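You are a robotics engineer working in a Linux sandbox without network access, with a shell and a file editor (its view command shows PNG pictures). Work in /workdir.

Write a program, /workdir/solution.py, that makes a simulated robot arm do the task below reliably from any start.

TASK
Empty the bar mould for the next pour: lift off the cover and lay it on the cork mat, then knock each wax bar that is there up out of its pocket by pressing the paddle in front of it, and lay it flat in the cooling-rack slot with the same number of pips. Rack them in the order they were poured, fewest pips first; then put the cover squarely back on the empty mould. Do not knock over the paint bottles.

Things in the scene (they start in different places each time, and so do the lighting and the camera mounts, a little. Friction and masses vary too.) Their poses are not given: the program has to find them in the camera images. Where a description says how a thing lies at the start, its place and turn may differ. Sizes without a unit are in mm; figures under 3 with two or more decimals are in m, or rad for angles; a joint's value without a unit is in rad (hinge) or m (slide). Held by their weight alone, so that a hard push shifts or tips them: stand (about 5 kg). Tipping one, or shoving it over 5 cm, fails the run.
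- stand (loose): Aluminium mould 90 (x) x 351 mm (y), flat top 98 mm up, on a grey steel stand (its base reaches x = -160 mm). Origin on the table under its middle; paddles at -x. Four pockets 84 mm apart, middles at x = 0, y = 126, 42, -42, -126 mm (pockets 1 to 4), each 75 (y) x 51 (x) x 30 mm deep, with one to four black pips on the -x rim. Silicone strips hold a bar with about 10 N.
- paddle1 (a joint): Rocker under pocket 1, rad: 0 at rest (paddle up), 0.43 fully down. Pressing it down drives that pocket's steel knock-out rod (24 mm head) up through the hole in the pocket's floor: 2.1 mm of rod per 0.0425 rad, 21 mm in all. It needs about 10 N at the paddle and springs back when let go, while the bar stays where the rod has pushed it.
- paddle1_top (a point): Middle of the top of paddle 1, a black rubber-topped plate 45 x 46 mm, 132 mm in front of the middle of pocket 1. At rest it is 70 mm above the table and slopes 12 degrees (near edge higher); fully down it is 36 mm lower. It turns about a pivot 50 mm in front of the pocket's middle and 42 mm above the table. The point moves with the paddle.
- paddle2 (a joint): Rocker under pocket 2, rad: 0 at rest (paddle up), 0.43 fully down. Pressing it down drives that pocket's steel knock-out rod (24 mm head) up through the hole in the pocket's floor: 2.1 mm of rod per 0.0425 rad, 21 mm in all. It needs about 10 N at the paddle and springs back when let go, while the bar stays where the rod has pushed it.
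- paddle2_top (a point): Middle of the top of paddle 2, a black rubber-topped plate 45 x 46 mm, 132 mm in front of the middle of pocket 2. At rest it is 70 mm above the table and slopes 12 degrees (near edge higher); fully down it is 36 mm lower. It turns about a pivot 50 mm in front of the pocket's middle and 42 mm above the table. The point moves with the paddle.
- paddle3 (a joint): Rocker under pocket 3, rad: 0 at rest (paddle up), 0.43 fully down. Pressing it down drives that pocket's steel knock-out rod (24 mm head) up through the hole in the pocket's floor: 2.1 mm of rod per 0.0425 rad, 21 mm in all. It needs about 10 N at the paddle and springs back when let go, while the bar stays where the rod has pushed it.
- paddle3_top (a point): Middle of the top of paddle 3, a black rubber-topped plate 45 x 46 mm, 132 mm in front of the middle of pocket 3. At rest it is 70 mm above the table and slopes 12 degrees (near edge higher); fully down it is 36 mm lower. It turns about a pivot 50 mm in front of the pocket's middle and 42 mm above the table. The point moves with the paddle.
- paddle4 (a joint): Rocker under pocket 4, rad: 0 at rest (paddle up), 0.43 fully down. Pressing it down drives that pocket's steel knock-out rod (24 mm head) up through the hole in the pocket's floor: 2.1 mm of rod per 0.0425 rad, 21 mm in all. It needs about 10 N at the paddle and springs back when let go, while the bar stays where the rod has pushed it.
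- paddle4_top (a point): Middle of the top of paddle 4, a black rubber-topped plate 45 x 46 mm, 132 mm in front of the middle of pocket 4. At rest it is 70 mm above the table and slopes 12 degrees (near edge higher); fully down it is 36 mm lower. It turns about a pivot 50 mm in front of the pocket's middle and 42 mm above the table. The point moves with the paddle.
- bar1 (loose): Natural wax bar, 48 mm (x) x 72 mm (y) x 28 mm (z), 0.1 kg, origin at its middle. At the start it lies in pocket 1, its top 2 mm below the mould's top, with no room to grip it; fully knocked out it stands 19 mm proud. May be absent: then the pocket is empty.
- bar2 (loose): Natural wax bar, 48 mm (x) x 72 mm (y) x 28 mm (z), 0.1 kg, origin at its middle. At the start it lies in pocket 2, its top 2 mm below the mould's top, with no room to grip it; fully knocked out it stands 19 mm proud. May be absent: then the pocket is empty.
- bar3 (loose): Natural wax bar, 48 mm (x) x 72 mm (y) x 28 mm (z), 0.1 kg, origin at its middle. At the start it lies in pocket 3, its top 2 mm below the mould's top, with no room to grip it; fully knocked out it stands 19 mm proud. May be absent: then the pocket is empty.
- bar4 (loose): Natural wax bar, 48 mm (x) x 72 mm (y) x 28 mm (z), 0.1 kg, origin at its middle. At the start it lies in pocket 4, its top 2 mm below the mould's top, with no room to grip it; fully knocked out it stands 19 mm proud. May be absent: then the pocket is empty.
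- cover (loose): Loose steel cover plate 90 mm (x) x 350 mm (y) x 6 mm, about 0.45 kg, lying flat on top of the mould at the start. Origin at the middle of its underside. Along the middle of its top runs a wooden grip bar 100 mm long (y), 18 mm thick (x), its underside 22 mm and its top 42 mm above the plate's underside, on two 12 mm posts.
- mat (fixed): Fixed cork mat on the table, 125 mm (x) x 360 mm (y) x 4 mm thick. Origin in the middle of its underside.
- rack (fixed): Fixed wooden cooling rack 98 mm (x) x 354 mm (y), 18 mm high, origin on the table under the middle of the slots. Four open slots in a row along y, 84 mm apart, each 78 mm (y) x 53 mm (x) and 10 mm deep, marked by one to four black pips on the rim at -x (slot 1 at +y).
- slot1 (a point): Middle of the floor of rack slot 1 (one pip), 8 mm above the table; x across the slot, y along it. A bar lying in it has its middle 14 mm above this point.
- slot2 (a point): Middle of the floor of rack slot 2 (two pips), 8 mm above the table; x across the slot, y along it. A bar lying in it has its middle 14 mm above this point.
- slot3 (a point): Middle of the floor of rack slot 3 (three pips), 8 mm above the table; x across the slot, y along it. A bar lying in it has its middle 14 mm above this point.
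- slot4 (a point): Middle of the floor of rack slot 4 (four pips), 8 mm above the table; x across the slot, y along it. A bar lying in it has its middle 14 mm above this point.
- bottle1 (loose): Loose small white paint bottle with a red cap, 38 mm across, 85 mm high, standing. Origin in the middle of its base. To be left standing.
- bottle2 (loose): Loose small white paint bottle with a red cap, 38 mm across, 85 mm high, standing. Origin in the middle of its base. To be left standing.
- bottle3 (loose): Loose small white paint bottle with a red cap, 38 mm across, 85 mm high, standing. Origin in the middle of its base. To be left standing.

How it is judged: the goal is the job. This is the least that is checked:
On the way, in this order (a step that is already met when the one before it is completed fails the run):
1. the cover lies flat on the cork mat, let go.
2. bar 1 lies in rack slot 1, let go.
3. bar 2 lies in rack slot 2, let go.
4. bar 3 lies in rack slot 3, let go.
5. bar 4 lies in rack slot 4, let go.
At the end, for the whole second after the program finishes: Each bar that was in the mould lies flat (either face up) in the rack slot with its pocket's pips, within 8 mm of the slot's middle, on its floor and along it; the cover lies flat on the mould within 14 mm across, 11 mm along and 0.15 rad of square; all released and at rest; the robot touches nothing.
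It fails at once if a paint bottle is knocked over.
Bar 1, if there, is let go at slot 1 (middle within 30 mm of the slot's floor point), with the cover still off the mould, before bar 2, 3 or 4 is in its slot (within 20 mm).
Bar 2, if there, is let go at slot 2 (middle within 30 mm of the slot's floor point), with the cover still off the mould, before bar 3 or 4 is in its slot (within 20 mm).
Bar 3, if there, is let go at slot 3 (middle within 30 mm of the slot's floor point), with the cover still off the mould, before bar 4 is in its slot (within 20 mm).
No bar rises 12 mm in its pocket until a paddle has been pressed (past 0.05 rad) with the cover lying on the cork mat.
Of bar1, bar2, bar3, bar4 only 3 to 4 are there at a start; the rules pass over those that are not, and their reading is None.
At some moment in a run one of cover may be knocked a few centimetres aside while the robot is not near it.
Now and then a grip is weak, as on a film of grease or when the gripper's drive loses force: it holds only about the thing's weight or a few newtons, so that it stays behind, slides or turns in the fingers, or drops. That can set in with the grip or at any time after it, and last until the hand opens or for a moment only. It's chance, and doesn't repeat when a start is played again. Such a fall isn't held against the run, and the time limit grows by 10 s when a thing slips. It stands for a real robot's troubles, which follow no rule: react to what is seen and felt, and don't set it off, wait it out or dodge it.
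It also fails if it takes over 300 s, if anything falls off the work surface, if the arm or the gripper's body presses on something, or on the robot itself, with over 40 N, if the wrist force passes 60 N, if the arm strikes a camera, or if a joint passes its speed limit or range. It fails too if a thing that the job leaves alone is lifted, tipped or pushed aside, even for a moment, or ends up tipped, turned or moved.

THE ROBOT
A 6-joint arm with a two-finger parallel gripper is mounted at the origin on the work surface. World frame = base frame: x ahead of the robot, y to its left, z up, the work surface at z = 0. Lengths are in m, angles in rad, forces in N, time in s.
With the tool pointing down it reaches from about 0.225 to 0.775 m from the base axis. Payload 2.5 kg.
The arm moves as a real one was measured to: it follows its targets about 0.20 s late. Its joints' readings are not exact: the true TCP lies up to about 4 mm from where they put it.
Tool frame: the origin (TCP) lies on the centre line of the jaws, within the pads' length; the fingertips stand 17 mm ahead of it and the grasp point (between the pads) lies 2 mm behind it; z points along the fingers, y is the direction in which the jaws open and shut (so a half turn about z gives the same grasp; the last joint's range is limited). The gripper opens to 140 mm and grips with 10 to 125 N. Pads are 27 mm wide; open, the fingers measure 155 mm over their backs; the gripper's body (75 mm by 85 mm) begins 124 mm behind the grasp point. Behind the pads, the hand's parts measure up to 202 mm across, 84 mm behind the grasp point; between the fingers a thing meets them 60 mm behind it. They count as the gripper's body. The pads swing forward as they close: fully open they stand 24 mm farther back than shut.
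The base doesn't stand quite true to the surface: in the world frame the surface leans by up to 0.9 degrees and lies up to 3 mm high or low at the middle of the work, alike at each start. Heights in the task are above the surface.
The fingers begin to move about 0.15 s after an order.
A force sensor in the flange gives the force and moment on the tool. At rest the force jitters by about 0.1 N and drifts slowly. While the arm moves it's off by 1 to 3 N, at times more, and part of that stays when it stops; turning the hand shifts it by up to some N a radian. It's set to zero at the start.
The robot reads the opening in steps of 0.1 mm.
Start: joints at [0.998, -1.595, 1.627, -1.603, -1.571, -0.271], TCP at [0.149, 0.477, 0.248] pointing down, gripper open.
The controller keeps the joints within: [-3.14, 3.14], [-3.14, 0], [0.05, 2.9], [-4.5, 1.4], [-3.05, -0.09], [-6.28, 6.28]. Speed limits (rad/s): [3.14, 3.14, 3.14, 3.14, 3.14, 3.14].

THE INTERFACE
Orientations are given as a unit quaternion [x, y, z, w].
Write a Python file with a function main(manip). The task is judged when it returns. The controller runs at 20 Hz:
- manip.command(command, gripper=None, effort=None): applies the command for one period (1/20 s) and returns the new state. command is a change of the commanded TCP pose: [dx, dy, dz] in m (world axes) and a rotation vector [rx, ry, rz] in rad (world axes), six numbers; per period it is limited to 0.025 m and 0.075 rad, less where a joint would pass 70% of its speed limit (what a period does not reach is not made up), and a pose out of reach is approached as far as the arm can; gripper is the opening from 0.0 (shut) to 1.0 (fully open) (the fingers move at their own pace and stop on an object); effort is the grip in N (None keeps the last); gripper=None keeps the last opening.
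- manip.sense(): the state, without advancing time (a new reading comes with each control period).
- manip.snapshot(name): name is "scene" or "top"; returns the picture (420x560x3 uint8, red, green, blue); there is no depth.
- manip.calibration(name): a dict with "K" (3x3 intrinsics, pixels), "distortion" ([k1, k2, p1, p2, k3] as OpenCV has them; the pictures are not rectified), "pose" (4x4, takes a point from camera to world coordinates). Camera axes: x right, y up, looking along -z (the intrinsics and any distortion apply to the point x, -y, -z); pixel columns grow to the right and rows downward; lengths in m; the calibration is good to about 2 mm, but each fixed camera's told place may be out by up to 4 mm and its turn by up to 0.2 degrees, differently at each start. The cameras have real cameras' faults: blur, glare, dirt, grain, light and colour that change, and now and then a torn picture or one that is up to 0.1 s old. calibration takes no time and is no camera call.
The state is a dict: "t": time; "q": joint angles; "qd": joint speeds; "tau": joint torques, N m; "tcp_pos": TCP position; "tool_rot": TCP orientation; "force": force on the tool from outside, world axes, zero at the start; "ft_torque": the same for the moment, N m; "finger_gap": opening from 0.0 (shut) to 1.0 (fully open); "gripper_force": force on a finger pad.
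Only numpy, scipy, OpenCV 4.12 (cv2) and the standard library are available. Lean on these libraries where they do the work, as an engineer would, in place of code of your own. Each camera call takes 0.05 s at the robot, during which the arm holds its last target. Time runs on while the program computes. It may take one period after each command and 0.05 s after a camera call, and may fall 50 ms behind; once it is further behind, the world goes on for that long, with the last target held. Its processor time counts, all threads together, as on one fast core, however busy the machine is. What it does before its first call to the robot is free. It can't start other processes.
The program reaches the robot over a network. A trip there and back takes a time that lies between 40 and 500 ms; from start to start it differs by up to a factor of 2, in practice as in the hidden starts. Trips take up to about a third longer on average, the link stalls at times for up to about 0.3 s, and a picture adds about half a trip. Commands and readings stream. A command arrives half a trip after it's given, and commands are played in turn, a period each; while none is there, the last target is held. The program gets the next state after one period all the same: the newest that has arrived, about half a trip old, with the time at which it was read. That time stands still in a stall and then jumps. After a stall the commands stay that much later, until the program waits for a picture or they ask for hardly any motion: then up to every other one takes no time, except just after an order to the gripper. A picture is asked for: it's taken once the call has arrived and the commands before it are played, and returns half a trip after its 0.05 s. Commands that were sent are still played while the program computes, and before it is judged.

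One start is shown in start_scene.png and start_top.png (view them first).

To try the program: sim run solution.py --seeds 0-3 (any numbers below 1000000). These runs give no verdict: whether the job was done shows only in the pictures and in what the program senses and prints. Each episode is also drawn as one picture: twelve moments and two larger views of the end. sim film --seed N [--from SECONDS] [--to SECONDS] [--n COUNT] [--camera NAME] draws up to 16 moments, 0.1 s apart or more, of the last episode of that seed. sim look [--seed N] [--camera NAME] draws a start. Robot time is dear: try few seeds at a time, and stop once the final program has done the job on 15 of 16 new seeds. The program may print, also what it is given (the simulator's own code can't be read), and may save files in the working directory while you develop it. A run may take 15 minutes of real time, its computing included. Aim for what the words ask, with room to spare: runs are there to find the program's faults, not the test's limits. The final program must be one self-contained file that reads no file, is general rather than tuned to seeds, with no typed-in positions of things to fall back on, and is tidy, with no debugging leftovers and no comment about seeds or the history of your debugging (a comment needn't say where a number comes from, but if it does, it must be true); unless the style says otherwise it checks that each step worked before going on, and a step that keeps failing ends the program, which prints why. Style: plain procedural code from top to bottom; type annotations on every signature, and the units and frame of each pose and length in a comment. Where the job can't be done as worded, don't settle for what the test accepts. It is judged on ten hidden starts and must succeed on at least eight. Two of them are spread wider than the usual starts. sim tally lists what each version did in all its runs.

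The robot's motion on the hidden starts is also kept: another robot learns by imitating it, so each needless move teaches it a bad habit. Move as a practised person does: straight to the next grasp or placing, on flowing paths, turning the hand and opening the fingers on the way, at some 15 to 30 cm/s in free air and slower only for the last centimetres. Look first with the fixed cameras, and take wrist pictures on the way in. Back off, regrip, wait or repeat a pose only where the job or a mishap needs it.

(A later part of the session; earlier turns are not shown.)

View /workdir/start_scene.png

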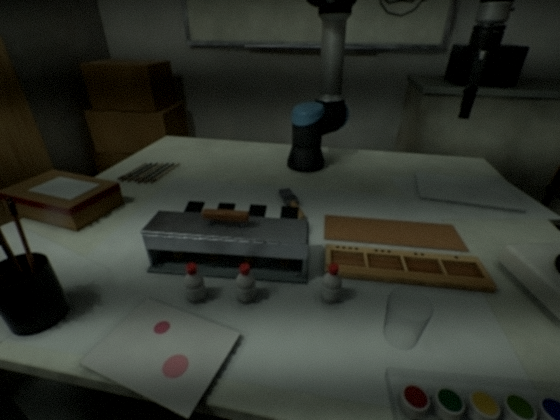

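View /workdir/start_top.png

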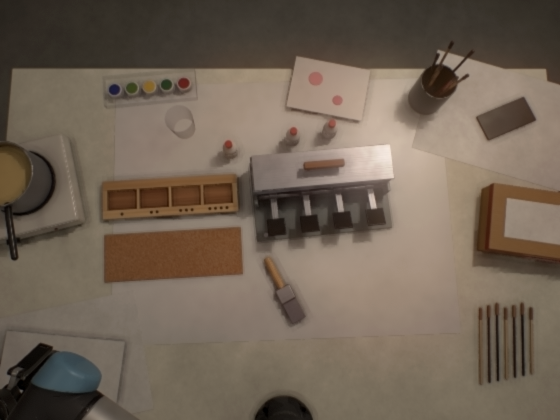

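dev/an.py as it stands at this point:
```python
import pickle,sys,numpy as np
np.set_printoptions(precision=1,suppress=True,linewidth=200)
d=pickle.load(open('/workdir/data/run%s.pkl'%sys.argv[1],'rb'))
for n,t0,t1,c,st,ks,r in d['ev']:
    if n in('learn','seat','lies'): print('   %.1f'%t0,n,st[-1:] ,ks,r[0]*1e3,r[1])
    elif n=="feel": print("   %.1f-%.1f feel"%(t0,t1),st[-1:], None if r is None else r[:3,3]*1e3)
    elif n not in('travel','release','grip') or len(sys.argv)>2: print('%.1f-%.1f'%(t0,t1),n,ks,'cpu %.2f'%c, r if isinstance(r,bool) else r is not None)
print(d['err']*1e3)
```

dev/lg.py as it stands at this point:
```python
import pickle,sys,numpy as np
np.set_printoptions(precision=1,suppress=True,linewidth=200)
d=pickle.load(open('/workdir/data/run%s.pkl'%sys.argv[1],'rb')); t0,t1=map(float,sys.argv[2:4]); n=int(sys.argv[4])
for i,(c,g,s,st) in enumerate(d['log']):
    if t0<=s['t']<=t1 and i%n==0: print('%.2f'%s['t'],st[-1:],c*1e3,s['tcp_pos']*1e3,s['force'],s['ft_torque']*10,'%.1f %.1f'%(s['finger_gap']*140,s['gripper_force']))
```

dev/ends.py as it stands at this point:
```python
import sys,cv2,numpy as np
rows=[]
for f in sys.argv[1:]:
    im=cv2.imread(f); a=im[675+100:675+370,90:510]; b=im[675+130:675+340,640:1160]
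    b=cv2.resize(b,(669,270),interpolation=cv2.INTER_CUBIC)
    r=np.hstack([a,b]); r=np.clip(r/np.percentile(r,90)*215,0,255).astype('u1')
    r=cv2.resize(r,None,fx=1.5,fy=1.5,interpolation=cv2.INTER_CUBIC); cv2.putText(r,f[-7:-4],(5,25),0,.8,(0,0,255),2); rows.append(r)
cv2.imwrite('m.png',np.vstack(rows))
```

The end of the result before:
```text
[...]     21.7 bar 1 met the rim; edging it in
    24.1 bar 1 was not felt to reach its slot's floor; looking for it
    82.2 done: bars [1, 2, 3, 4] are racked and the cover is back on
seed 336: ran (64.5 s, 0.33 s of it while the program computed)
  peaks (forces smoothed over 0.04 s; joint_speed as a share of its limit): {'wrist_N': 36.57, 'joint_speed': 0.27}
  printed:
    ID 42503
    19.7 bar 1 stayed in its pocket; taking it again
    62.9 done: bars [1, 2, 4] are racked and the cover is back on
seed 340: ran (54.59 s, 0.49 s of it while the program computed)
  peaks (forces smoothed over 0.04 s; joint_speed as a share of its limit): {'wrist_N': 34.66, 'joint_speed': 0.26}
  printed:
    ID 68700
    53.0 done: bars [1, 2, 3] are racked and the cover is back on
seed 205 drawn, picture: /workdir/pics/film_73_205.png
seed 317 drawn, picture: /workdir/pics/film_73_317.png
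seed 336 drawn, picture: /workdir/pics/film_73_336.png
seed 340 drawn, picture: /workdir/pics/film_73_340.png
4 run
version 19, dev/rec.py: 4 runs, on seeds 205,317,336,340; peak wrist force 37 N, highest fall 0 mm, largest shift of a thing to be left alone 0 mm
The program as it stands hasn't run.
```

```bash
cd /workdir && python dev/an.py 26389 | head -24; python dev/lg.py 26389 3.5 9.5 2 | cut -c1-150; python dev/an.py 24129 | head -44; python dev/ends.py pics/film_73_{205,317,336,340}.png
```

View /workdir/m.png

```text
   0.0 learn ('survey',) [] [ -6.9 -10.2  -1.1] True
   0.0 learn ('survey',) [] [-2.4 -0.6 -0.7] True
0.0-0.0 track_cover [] cpu 0.02 True
0.0-0.0 survey [] cpu 0.60 False
0.0-3.0 hover_over_cover [] cpu 0.05 False
   3.0 lies ('track_cover',) [] [ 9.9  1.2  0.  -0.  -0.  80. ] True
3.0-3.0 track_cover [] cpu 0.01 True
   3.0 lies ('uncover',) [] [-0. -0.  0. -0.  0. -0.] True
   11.5-12.4 feel ('carry_cover',) [ 438.4 -276.1   45.8]
3.0-12.7 carry_cover [True] cpu 0.21 False
   12.7 learn ('find_bars',) [] [ 1.7  0.3 -0.6] True
12.7-12.7 find_bars [] cpu 0.06 False
12.7-16.1 hover_over_paddle [0] cpu 0.07 False
16.1-16.1 track_cover [] cpu 0.04 True
   16.1 lies ('uncover',) [] [ 1.8  0.2  0.1 -1.4 -0.2 -4.1] True
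   16.1 lies ('uncover',) [] [ 1.8  0.2  0.1 -1.4 -0.2 -4.1] True
0.0-16.1 uncover [] cpu 0.46 False
   17.1-19.1 feel ('knock_out',) [472.1 327.5  42.8]
   19.2 learn ('knock_out',) [] [-4.6] True
16.1-19.2 knock_out [0] cpu 0.06 False
   21.6 learn ('take_from_pocket',) [] [-0.4] True
19.2-21.7 take_from_pocket [0] cpu 0.06 True
   24.4-26.2 feel ('lay_in_slot',) [ 600.1 -182.1   38.4]
21.7-26.2 lay_in_slot [0] cpu 0.10 True
3.55 ('travel',) [590.5 191.2 163.7] [588.9 192.4 179.1] [-0.1 -0.2  1. ] [-0.1 -0.1  0. ] 60.0 0.0
3.66 ('travel',) [590.4 191.2 153. ] [590.1 191.7 175.9] [0.1 0.7 1.3] [ 0.1  0.2 -0.1] 60.0 0.0
3.74 ('travel',) [590.4 191.1 145.6] [590.5 191.5 169.8] [-0.   0.7  1.6] [-0.   0.  -0.2] 60.0 0.0
3.85 ('travel',) [590.4 191.  138.1] [590.5 191.3 159.7] [-0.5  0.5  0.6] [0.  0.  0.1] 60.0 0.0
3.96 ('travel',) [590.4 191.  134.2] [590.5 191.2 150.6] [-0.3 -0.1  0.1] [-0.1  0.2 -0.1] 60.0 0.0
4.05 ('grip',) [590.4 191.  134.2] [590.4 191.1 143.6] [0.8 0.  0.1] [ 0.  -0.   0.1] 60.0 0.0
4.16 ('grip',) [590.4 191.  134.2] [590.3 191.  137.9] [ 0.1 -0.   0.1] [-0.1  0.2  0. ] 60.0 0.0
4.25 ('grip',) [590.4 191.  134.2] [590.3 191.  135.8] [-0.2  0.3  0.2] [ 0.1  0.3 -0.1] 44.0 0.0
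4.35 ('grip',) [590.4 191.  134.2] [590.3 191.  134.8] [1.4 0.4 2.8] [ -1.5 -17.2   0.6] 19.1 4.1
4.45 ('grip',) [590.4 191.  134.2] [590.6 191.  134.8] [-1.2  0.1  6.1] [-0.5  4.   0.3] 17.3 13.0
4.55 ('travel',) [590.4 191.  138.7] [590.6 191.  134.8] [-1.8  0.1  6.9] [-1.   5.7  0.2] 17.3 13.1
4.65 ('travel',) [590.4 191.1 146.6] [590.5 191.  134.8] [ 0.5  0.1 -1.8] [ 0.1 -2.2  0.2] 17.3 12.3
4.76 ('travel',) [590.5 191.2 154.6] [590.2 191.  137.1] [ 0.9  0.7 -2.5] [-0.1 -2.2 -0. ] 17.3 11.8
4.85 ('travel',) [589.  186.7 162.2] [590.3 191.1 142. ] [-0.2  0.2 -1.9] [ 0.  -0.3  0.1] 17.3 10.6
4.95 ('travel',) [583.8 170.6 167.2] [590.3 190.9 148.9] [ 0.4  0.4 -2.1] [ 0.9 -0.2 -0.1] 17.3 9.7
5.05 ('travel',) [575.7 145.8 169.9] [589.6 188.1 156.3] [0.9 1.3 0.5] [ 1.8 -0.8  0.1] 1.0 0.0
5.16 ('release',) [575.7 145.8 169.9] [586.  176.9 162.9] [0.8 2.3 0.5] [ 1.9 -0.5 -0. ] 0.0 0.0
5.24 ('release',) [575.7 145.8 169.9] [581.8 163.5 166.4] [ 0.4 -0.   1.2] [-1.5  0.4 -0.1] 0.0 0.0
5.34 ('travel',) [575.7 145.9 171. ] [578.4 153.1 168.6] [0.7 0.  0.3] [-1.1  0.5 -0. ] 11.9 0.0
5.46 ('travel',) [577.6 151.5 177.1] [576.7 148.2 169.6] [0.4 0.6 0.2] [-0.3  0.1 -0. ] 37.4 0.0
5.55 ('travel',) [583.  168.3 179.4] [576.1 147.1 170.6] [ 0.2 -0.3 -0.2] [-0.7  0.1  0.1] 38.0 0.0
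5.65 ('travel',) [588.3 184.5 174.1] [577.1 149.9 174. ] [ 0.6 -1.2 -0.2] [-1.4  0.4  0.2] 40.4 0.0
5.76 ('travel',) [590.3 190.8 160.2] [581.  160.8 177. ] [ 0.2 -0.9  1.5] [-0.5  0.2  0. ] 59.7 0.0
5.86 ('travel',) [590.4 191.1 150.6] [585.4 174.  174.9] [ 0.9 -0.   1.1] [ 1.  -0.3  0. ] 60.0 0.0
5.95 ('travel',) [590.4 191.1 142.6] [588.1 182.9 167.5] [0.2 0.1 1.2] [ 1.  -0.1  0.1] 60.0 0.0
6.04 ('travel',) [590.4 191.  135.3] [589.4 187.6 158.8] [-0.6  0.2  0.9] [ 0.7 -0.  -0.1] 60.0 0.0
6.16 ('grip',) [590.4 191.  134.2] [590.1 190.  148.5] [ 0.6 -0.2  0.3] [ 0.2  0.  -0. ] 60.0 0.0
6.25 ('grip',) [590.4 191.  134.2] [590.2 190.6 141.6] [ 0.1  0.6 -0. ] [ 0.2  0.1 -0.2] 60.0 0.0
6.35 ('grip',) [590.4 191.  134.2] [590.3 190.9 137.2] [ 0.1 -0.2  0.2] [0.  0.1 0. ] 57.7 0.0
6.45 ('grip',) [590.4 191.  134.2] [590.3 191.  135.3] [0.2 0.  0.4] [ 0.   0.1 -0.1] 33.5 0.0
6.56 ('grip',) [590.4 191.  134.2] [590.5 191.  134.9] [-0.5 -0.2  5.3] [0.  3.  0.3] 17.4 12.6
6.64 ('travel',) [590.4 191.  135.3] [590.5 191.  134.8] [-1.9 -0.6  6.8] [-0.9  7.1  0.2] 17.4 12.7
6.75 ('travel',) [590.4 191.1 142.6] [590.5 191.  134.6] [ 0.4 -0.   1.5] [ 0.2 -1.2  0.1] 17.4 12.3
6.85 ('travel',) [590.4 191.1 150.6] [590.3 191.  135.2] [ 1.  -0.2 -0.8] [-0.1 -3.2  0.1] 17.4 12.0
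6.95 ('travel',) [590.3 190.6 158.6] [590.4 191.  139.1] [ 0.4 -0.8 -1.8] [-0.2 -2.4  0. ] 17.4 11.0
7.05 ('travel',) [586.8 179.8 165. ] [590.4 191.1 145.4] [-0.4  0.5 -1.3] [ 0.4 -0.8 -0.1] 17.3 9.7
7.14 ('travel',) [580.  159.  168.8] [590.3 190.4 152.1] [ 1.7  0.5 -1.1] [ 1.3 -3.5  0. ] 16.8 9.6
7.25 ('release',) [575.7 145.8 169.9] [588.3 184.2 159.6] [-0.2  1.8 -0.5] [ 1.9 -0.5 -0.2] 0.0 0.0
7.35 ('release',) [575.7 145.8 169.9] [583.9 170.1 164.8] [0.1 0.3 0.7] [-0.2  0.  -0.1] 0.0 0.0
7.44 ('release',) [575.7 145.8 169.9] [579.8 157.3 167.8] [ 0.2 -1.1  0.8] [-1.5  0.5 -0.1] 0.9 0.0
7.55 ('travel',) [576.2 147.2 174. ] [577.4 150.  169.3] [ 0.9 -0.  -0.1] [-0.5 -0.  -0.2] 26.5 0.0
7.65 ('travel',) [579.9 158.7 178.9] [576.3 147.4 169.8] [ 0.2  0.3 -0. ] [-0.3  0.1 -0. ] 38.0 0.0
7.76 ('travel',) [586.1 177.7 178. ] [576.4 148.  172.4] [ 0.3 -0.7 -0.9] [-1.2  0.6  0.1] 38.0 0.0
7.85 ('travel',) [589.7 188.8 167.7] [578.6 154.  175.7] [-0.  -1.1  1. ] [-1.2  0.6 -0.1] 52.0 0.0
7.95 ('travel',) [590.4 191.2 154.6] [582.9 166.4 176.9] [ 0.4 -0.3  2.1] [0.1 0.1 0. ] 60.0 0.0
8.04 ('travel',) [590.4 191.1 146.6] [586.6 177.8 172.7] [-0.   1.   1.8] [ 1.  -0.2 -0. ] 60.0 0.0
8.15 ('travel',) [590.4 191.  138.6] [588.9 185.9 162.6] [0.1 0.5 1. ] [ 1.  -0.  -0.1] 60.0 0.0
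8.25 ('travel',) [590.4 191.  134.2] [589.9 189.1 153.5] [-0.  -0.2  0.2] [ 0.4  0.  -0.1] 60.0 0.0
8.32 ('grip',) [590.4 191.  134.2] [590.2 190.1 147.1] [ 0.8 -0.1  1. ] [ 0.1 -0.1  0.1] 60.0 0.0
8.44 ('grip',) [590.4 191.  134.2] [590.2 190.7 139.3] [0.6 0.5 0.6] [0.1 0.  0.1] 60.0 0.0
8.56 ('grip',) [590.4 191.  134.2] [590.3 190.9 135.9] [0.5 0.1 0.4] [ 0.1 -0.  -0. ] 44.0 0.0
8.65 ('grip',) [590.4 191.  134.2] [590.3 191.  134.9] [0.1 0.2 0.8] [0.1 0.2 0.1] 21.0 0.0
8.76 ('grip',) [590.4 191.  134.2] [590.4 191.  134.8] [-2.1 -0.4  6.4] [-2.   7.6 -0.2] 17.4 11.9
8.86 ('travel',) [590.4 191.  138.7] [590.5 191.  134.8] [-1.9 -0.3  7. ] [-1.8  7.5 -0.1] 17.4 12.0
8.95 ('travel',) [590.4 191.1 146.6] [590.5 191.  134.8] [-1.7 -0.6  6.3] [-2.   6.6  0. ] 17.4 11.9
9.05 ('travel',) [590.5 191.2 154.6] [590.1 191.  135.3] [ 0.2 -0.5 -5.3] [-0.   0.5 -0.1] 17.4 10.9
9.15 ('travel',) [589.  186.7 162.2] [590.  191.  139.1] [ 0.   0.7 -5. ] [ 0.1 -0.1 -0. ] 17.4 10.9
9.26 ('travel',) [583.8 170.6 167.2] [590.1 191.  146.2] [-0.4 -0.1 -4.5] [ 0.4 -0.2 -0. ] 17.4 10.9
9.35 ('travel',) [575.7 145.8 169.9] [589.9 190.  152.9] [ 0.2  1.3 -4.8] [ 2.4 -0.8 -0. ] 17.4 10.9
9.45 ('travel',) [567.1 119.3 170.8] [587.7 183.3 159.6] [ 1.   2.5 -4.3] [ 3.4 -1.  -0. ] 17.4 10.9
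   0.0 learn ('survey',) [] [ 1.1 -1.4 -1.5] True
   0.0 learn ('survey',) [] [ 1.  -0.6 -1.5] True
0.0-0.0 track_cover [] cpu 0.02 True
0.0-0.0 survey [] cpu 0.59 False
0.0-3.1 hover_over_cover [] cpu 0.05 False
   3.1 lies ('track_cover',) [] [ 5.1  4.9  0.  -0.  -0.  -0. ] True
3.1-3.1 track_cover [] cpu 0.01 True
   3.1 lies ('uncover',) [] [ 0.  0. -0. -0. -0. -0.] True
   7.1-8.2 feel ('carry_cover',) [ 390.2 -284.9   41.6]
3.1-8.4 carry_cover [True] cpu 0.11 True
   8.4 learn ('find_bars',) [] [-1.6  0.4 -0.4] True
8.4-8.4 find_bars [] cpu 0.06 False
8.4-11.7 hover_over_paddle [0] cpu 0.06 False
11.7-11.7 track_cover [] cpu 0.03 True
   11.7 lies ('uncover',) [] [ 5.5  1.2  0.3 -0.5 -2.2  4.4] True
   11.7 lies ('uncover',) [] [ 5.5  1.2  0.3 -0.5 -2.2  4.4] True
   11.7 learn ('uncover',) [] [2.6] True
   11.7 learn ('uncover',) [] [-0.6  0.6] True
0.0-11.7 uncover [] cpu 0.37 False
   12.7-14.3 feel ('knock_out',) [493.  263.4  43.4]
   14.3 learn ('knock_out',) [] [-0.5] True
11.7-14.3 knock_out [0] cpu 0.05 False
   16.7 learn ('take_from_pocket',) [] [-0.5] True
14.3-16.7 take_from_pocket [0] cpu 0.05 True
   19.3-20.5 feel ('lay_in_slot',) [ 552.2 -168.6   43.7]
   21.3-21.7 feel ('lay_in_slot',) [ 554.1 -166.4   43.3]
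16.7-23.9 lay_in_slot [0] cpu 0.14 False
24.1-26.9 stand_clear [] cpu 0.05 False
24.1-26.9 find_bar [0] cpu 0.45 True
   29.8-37.5 feel ('feel_top',) [ 555.6 -164.2   53.2]
26.9-37.8 feel_top [] cpu 0.23 True
   37.8 lies ('recover_bar',) [] [  2.2   2.1   0.3 -67.   -0.4   6.8] True
24.1-37.8 recover_bar [0] cpu 0.68 False
   40.2-41.9 feel ('knock_out',) [494.  179.4  44.9]
   42.0 learn ('knock_out',) [] [0.5] True
37.8-42.0 knock_out [1] cpu 0.08 False
42.0-42.0 track_cover [] cpu 0.03 True
42.0-42.0 shows_in_slot [0] cpu 0.00 True
   44.6 learn ('take_from_pocket',) [] [0.7] True
42.0-44.6 take_from_pocket [1] cpu 0.05 True
   47.2-49.5 feel ('lay_in_slot',) [ 548.1 -252.2   39.5]
44.6-49.5 lay_in_slot [1] cpu 0.10 True
   49.8 learn () [] [0.8] True
   52.5-54.2 feel ('knock_out',) [492.9  95.3  45.8]
```

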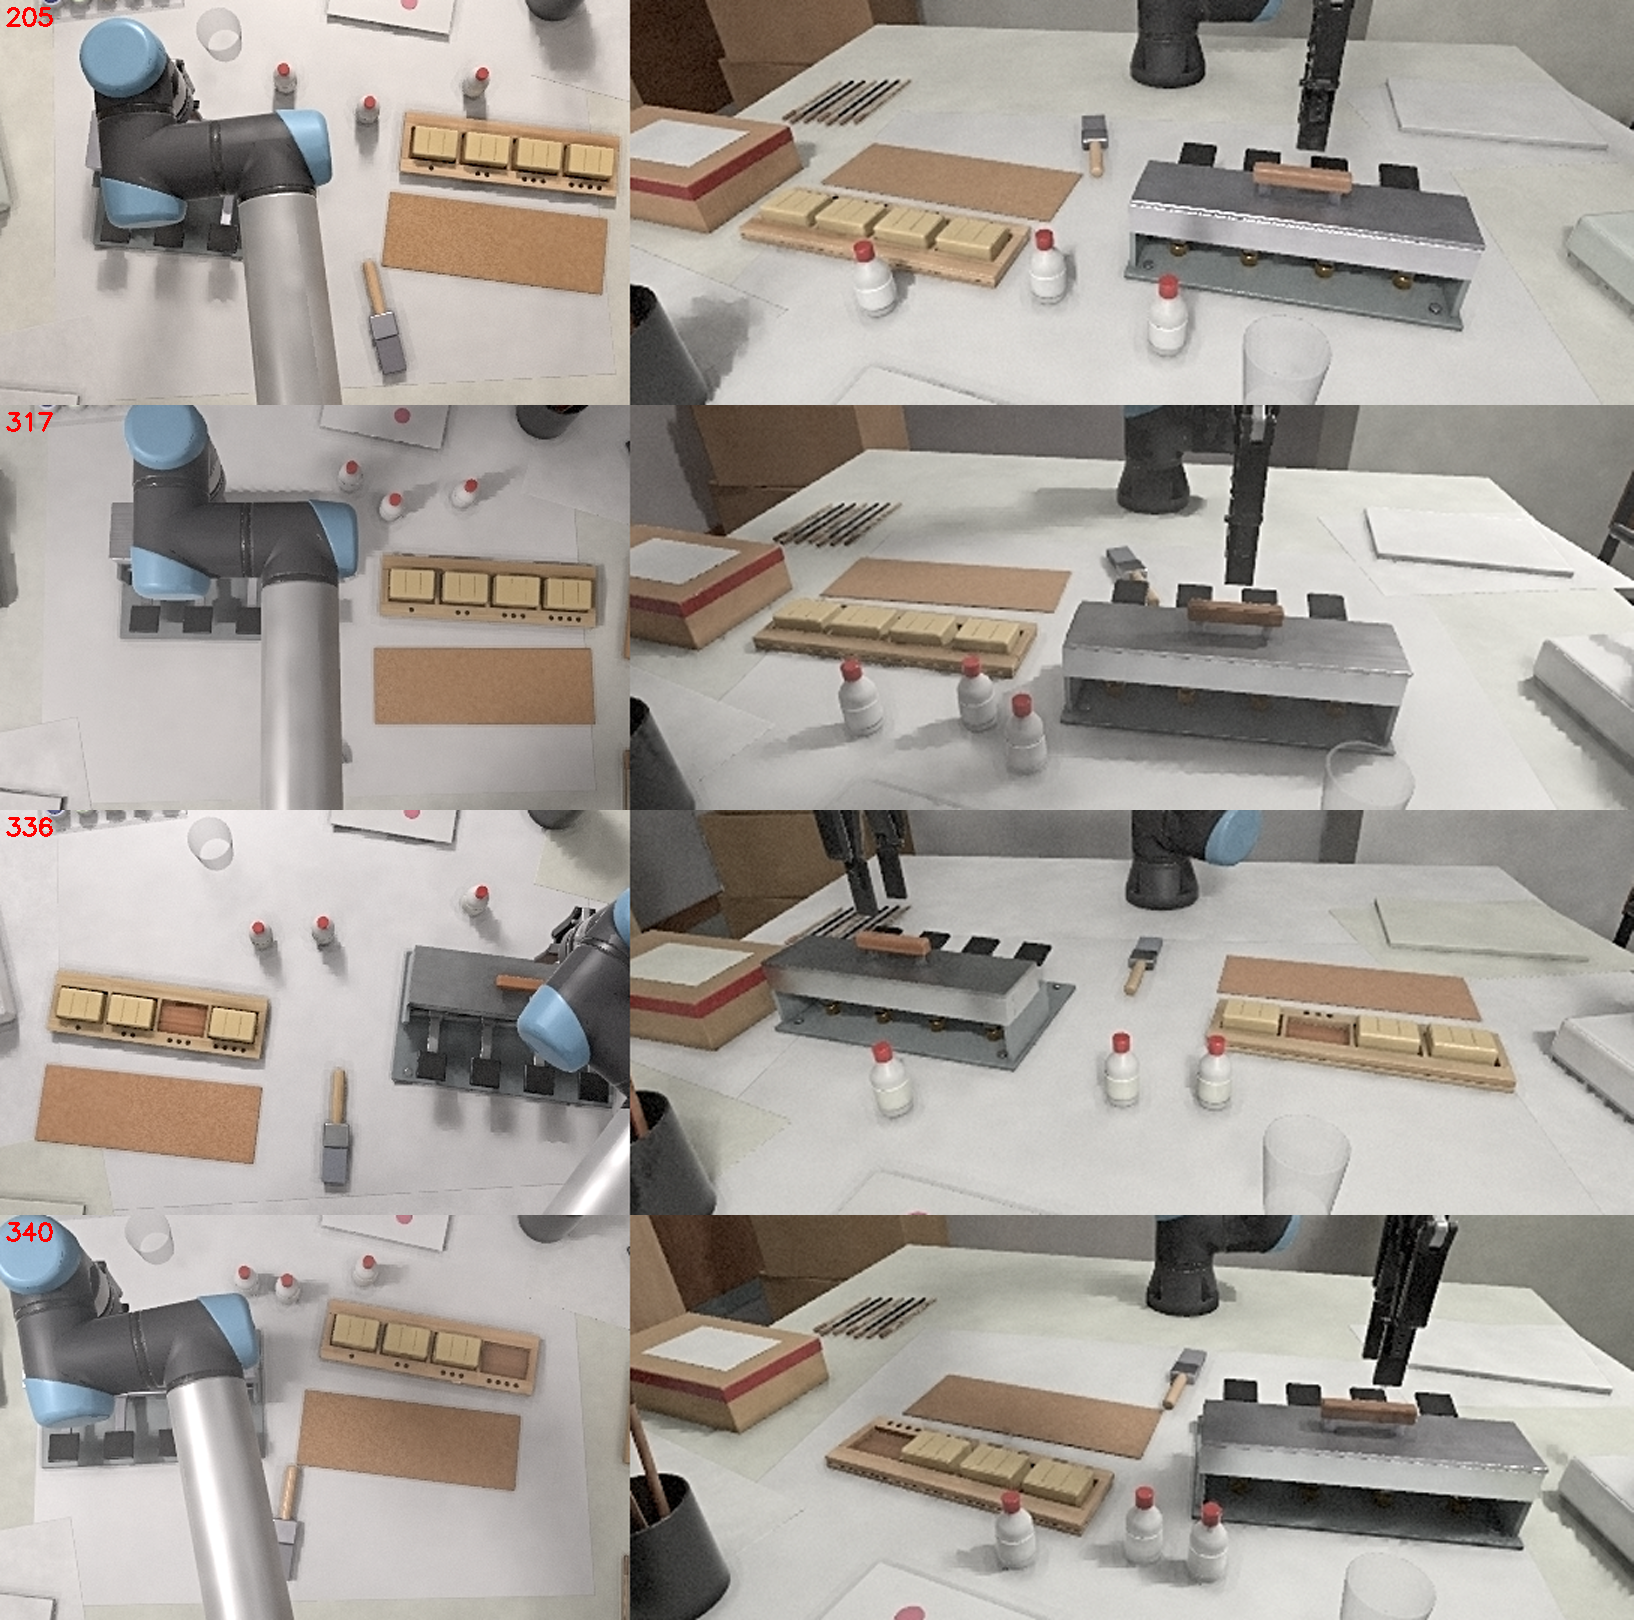

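```bash
cd /workdir && awk 'length>120' solution.py; md5sum solution.py; sim run solution.py --seeds 400-403 | grep -v drawn; sim tally | tail -1; python dev/ends.py $(ls -t pics/film_*_40[0-3].png | head -4 | sort)
```

View /workdir/m.png

```text
490fc990ce9ec4983d520a1fa98ddc73  solution.py
seed 400: ran (69.25 s, 0.45 s of it while the program computed)
  peaks (forces smoothed over 0.04 s; joint_speed as a share of its limit): {'wrist_N': 33.94, 'joint_speed': 0.27}
  printed:
    done: bars [1, 2, 3, 4] are racked and the cover is back on
seed 401: ran (64.74 s, 0.46 s of it while the program computed)
  peaks (forces smoothed over 0.04 s; joint_speed as a share of its limit): {'wrist_N': 39.03, 'joint_speed': 0.26}
  printed:
    done: bars [1, 2, 3, 4] are racked and the cover is back on
seed 402: ran (57.13 s, 0.44 s of it while the program computed)
  peaks (forces smoothed over 0.04 s; joint_speed as a share of its limit): {'wrist_N': 32.68, 'joint_speed': 0.25}
  printed:
    the cover slipped out; taking it again
    done: bars [1, 2, 4] are racked and the cover is back on
seed 403: ran (74.33 s, 0.47 s of it while the program computed)
  peaks (forces smoothed over 0.04 s; joint_speed as a share of its limit): {'wrist_N': 38.57, 'joint_speed': 0.29}
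  printed:
    the cover slipped out; taking it again
    done: bars [1, 2, 3, 4] are racked and the cover is back on
4 run
version 20, solution.py as it stands: 4 runs, on seeds 400-403; peak wrist force 39 N, highest fall 0 mm, largest shift of a thing to be left alone 0 mm
```

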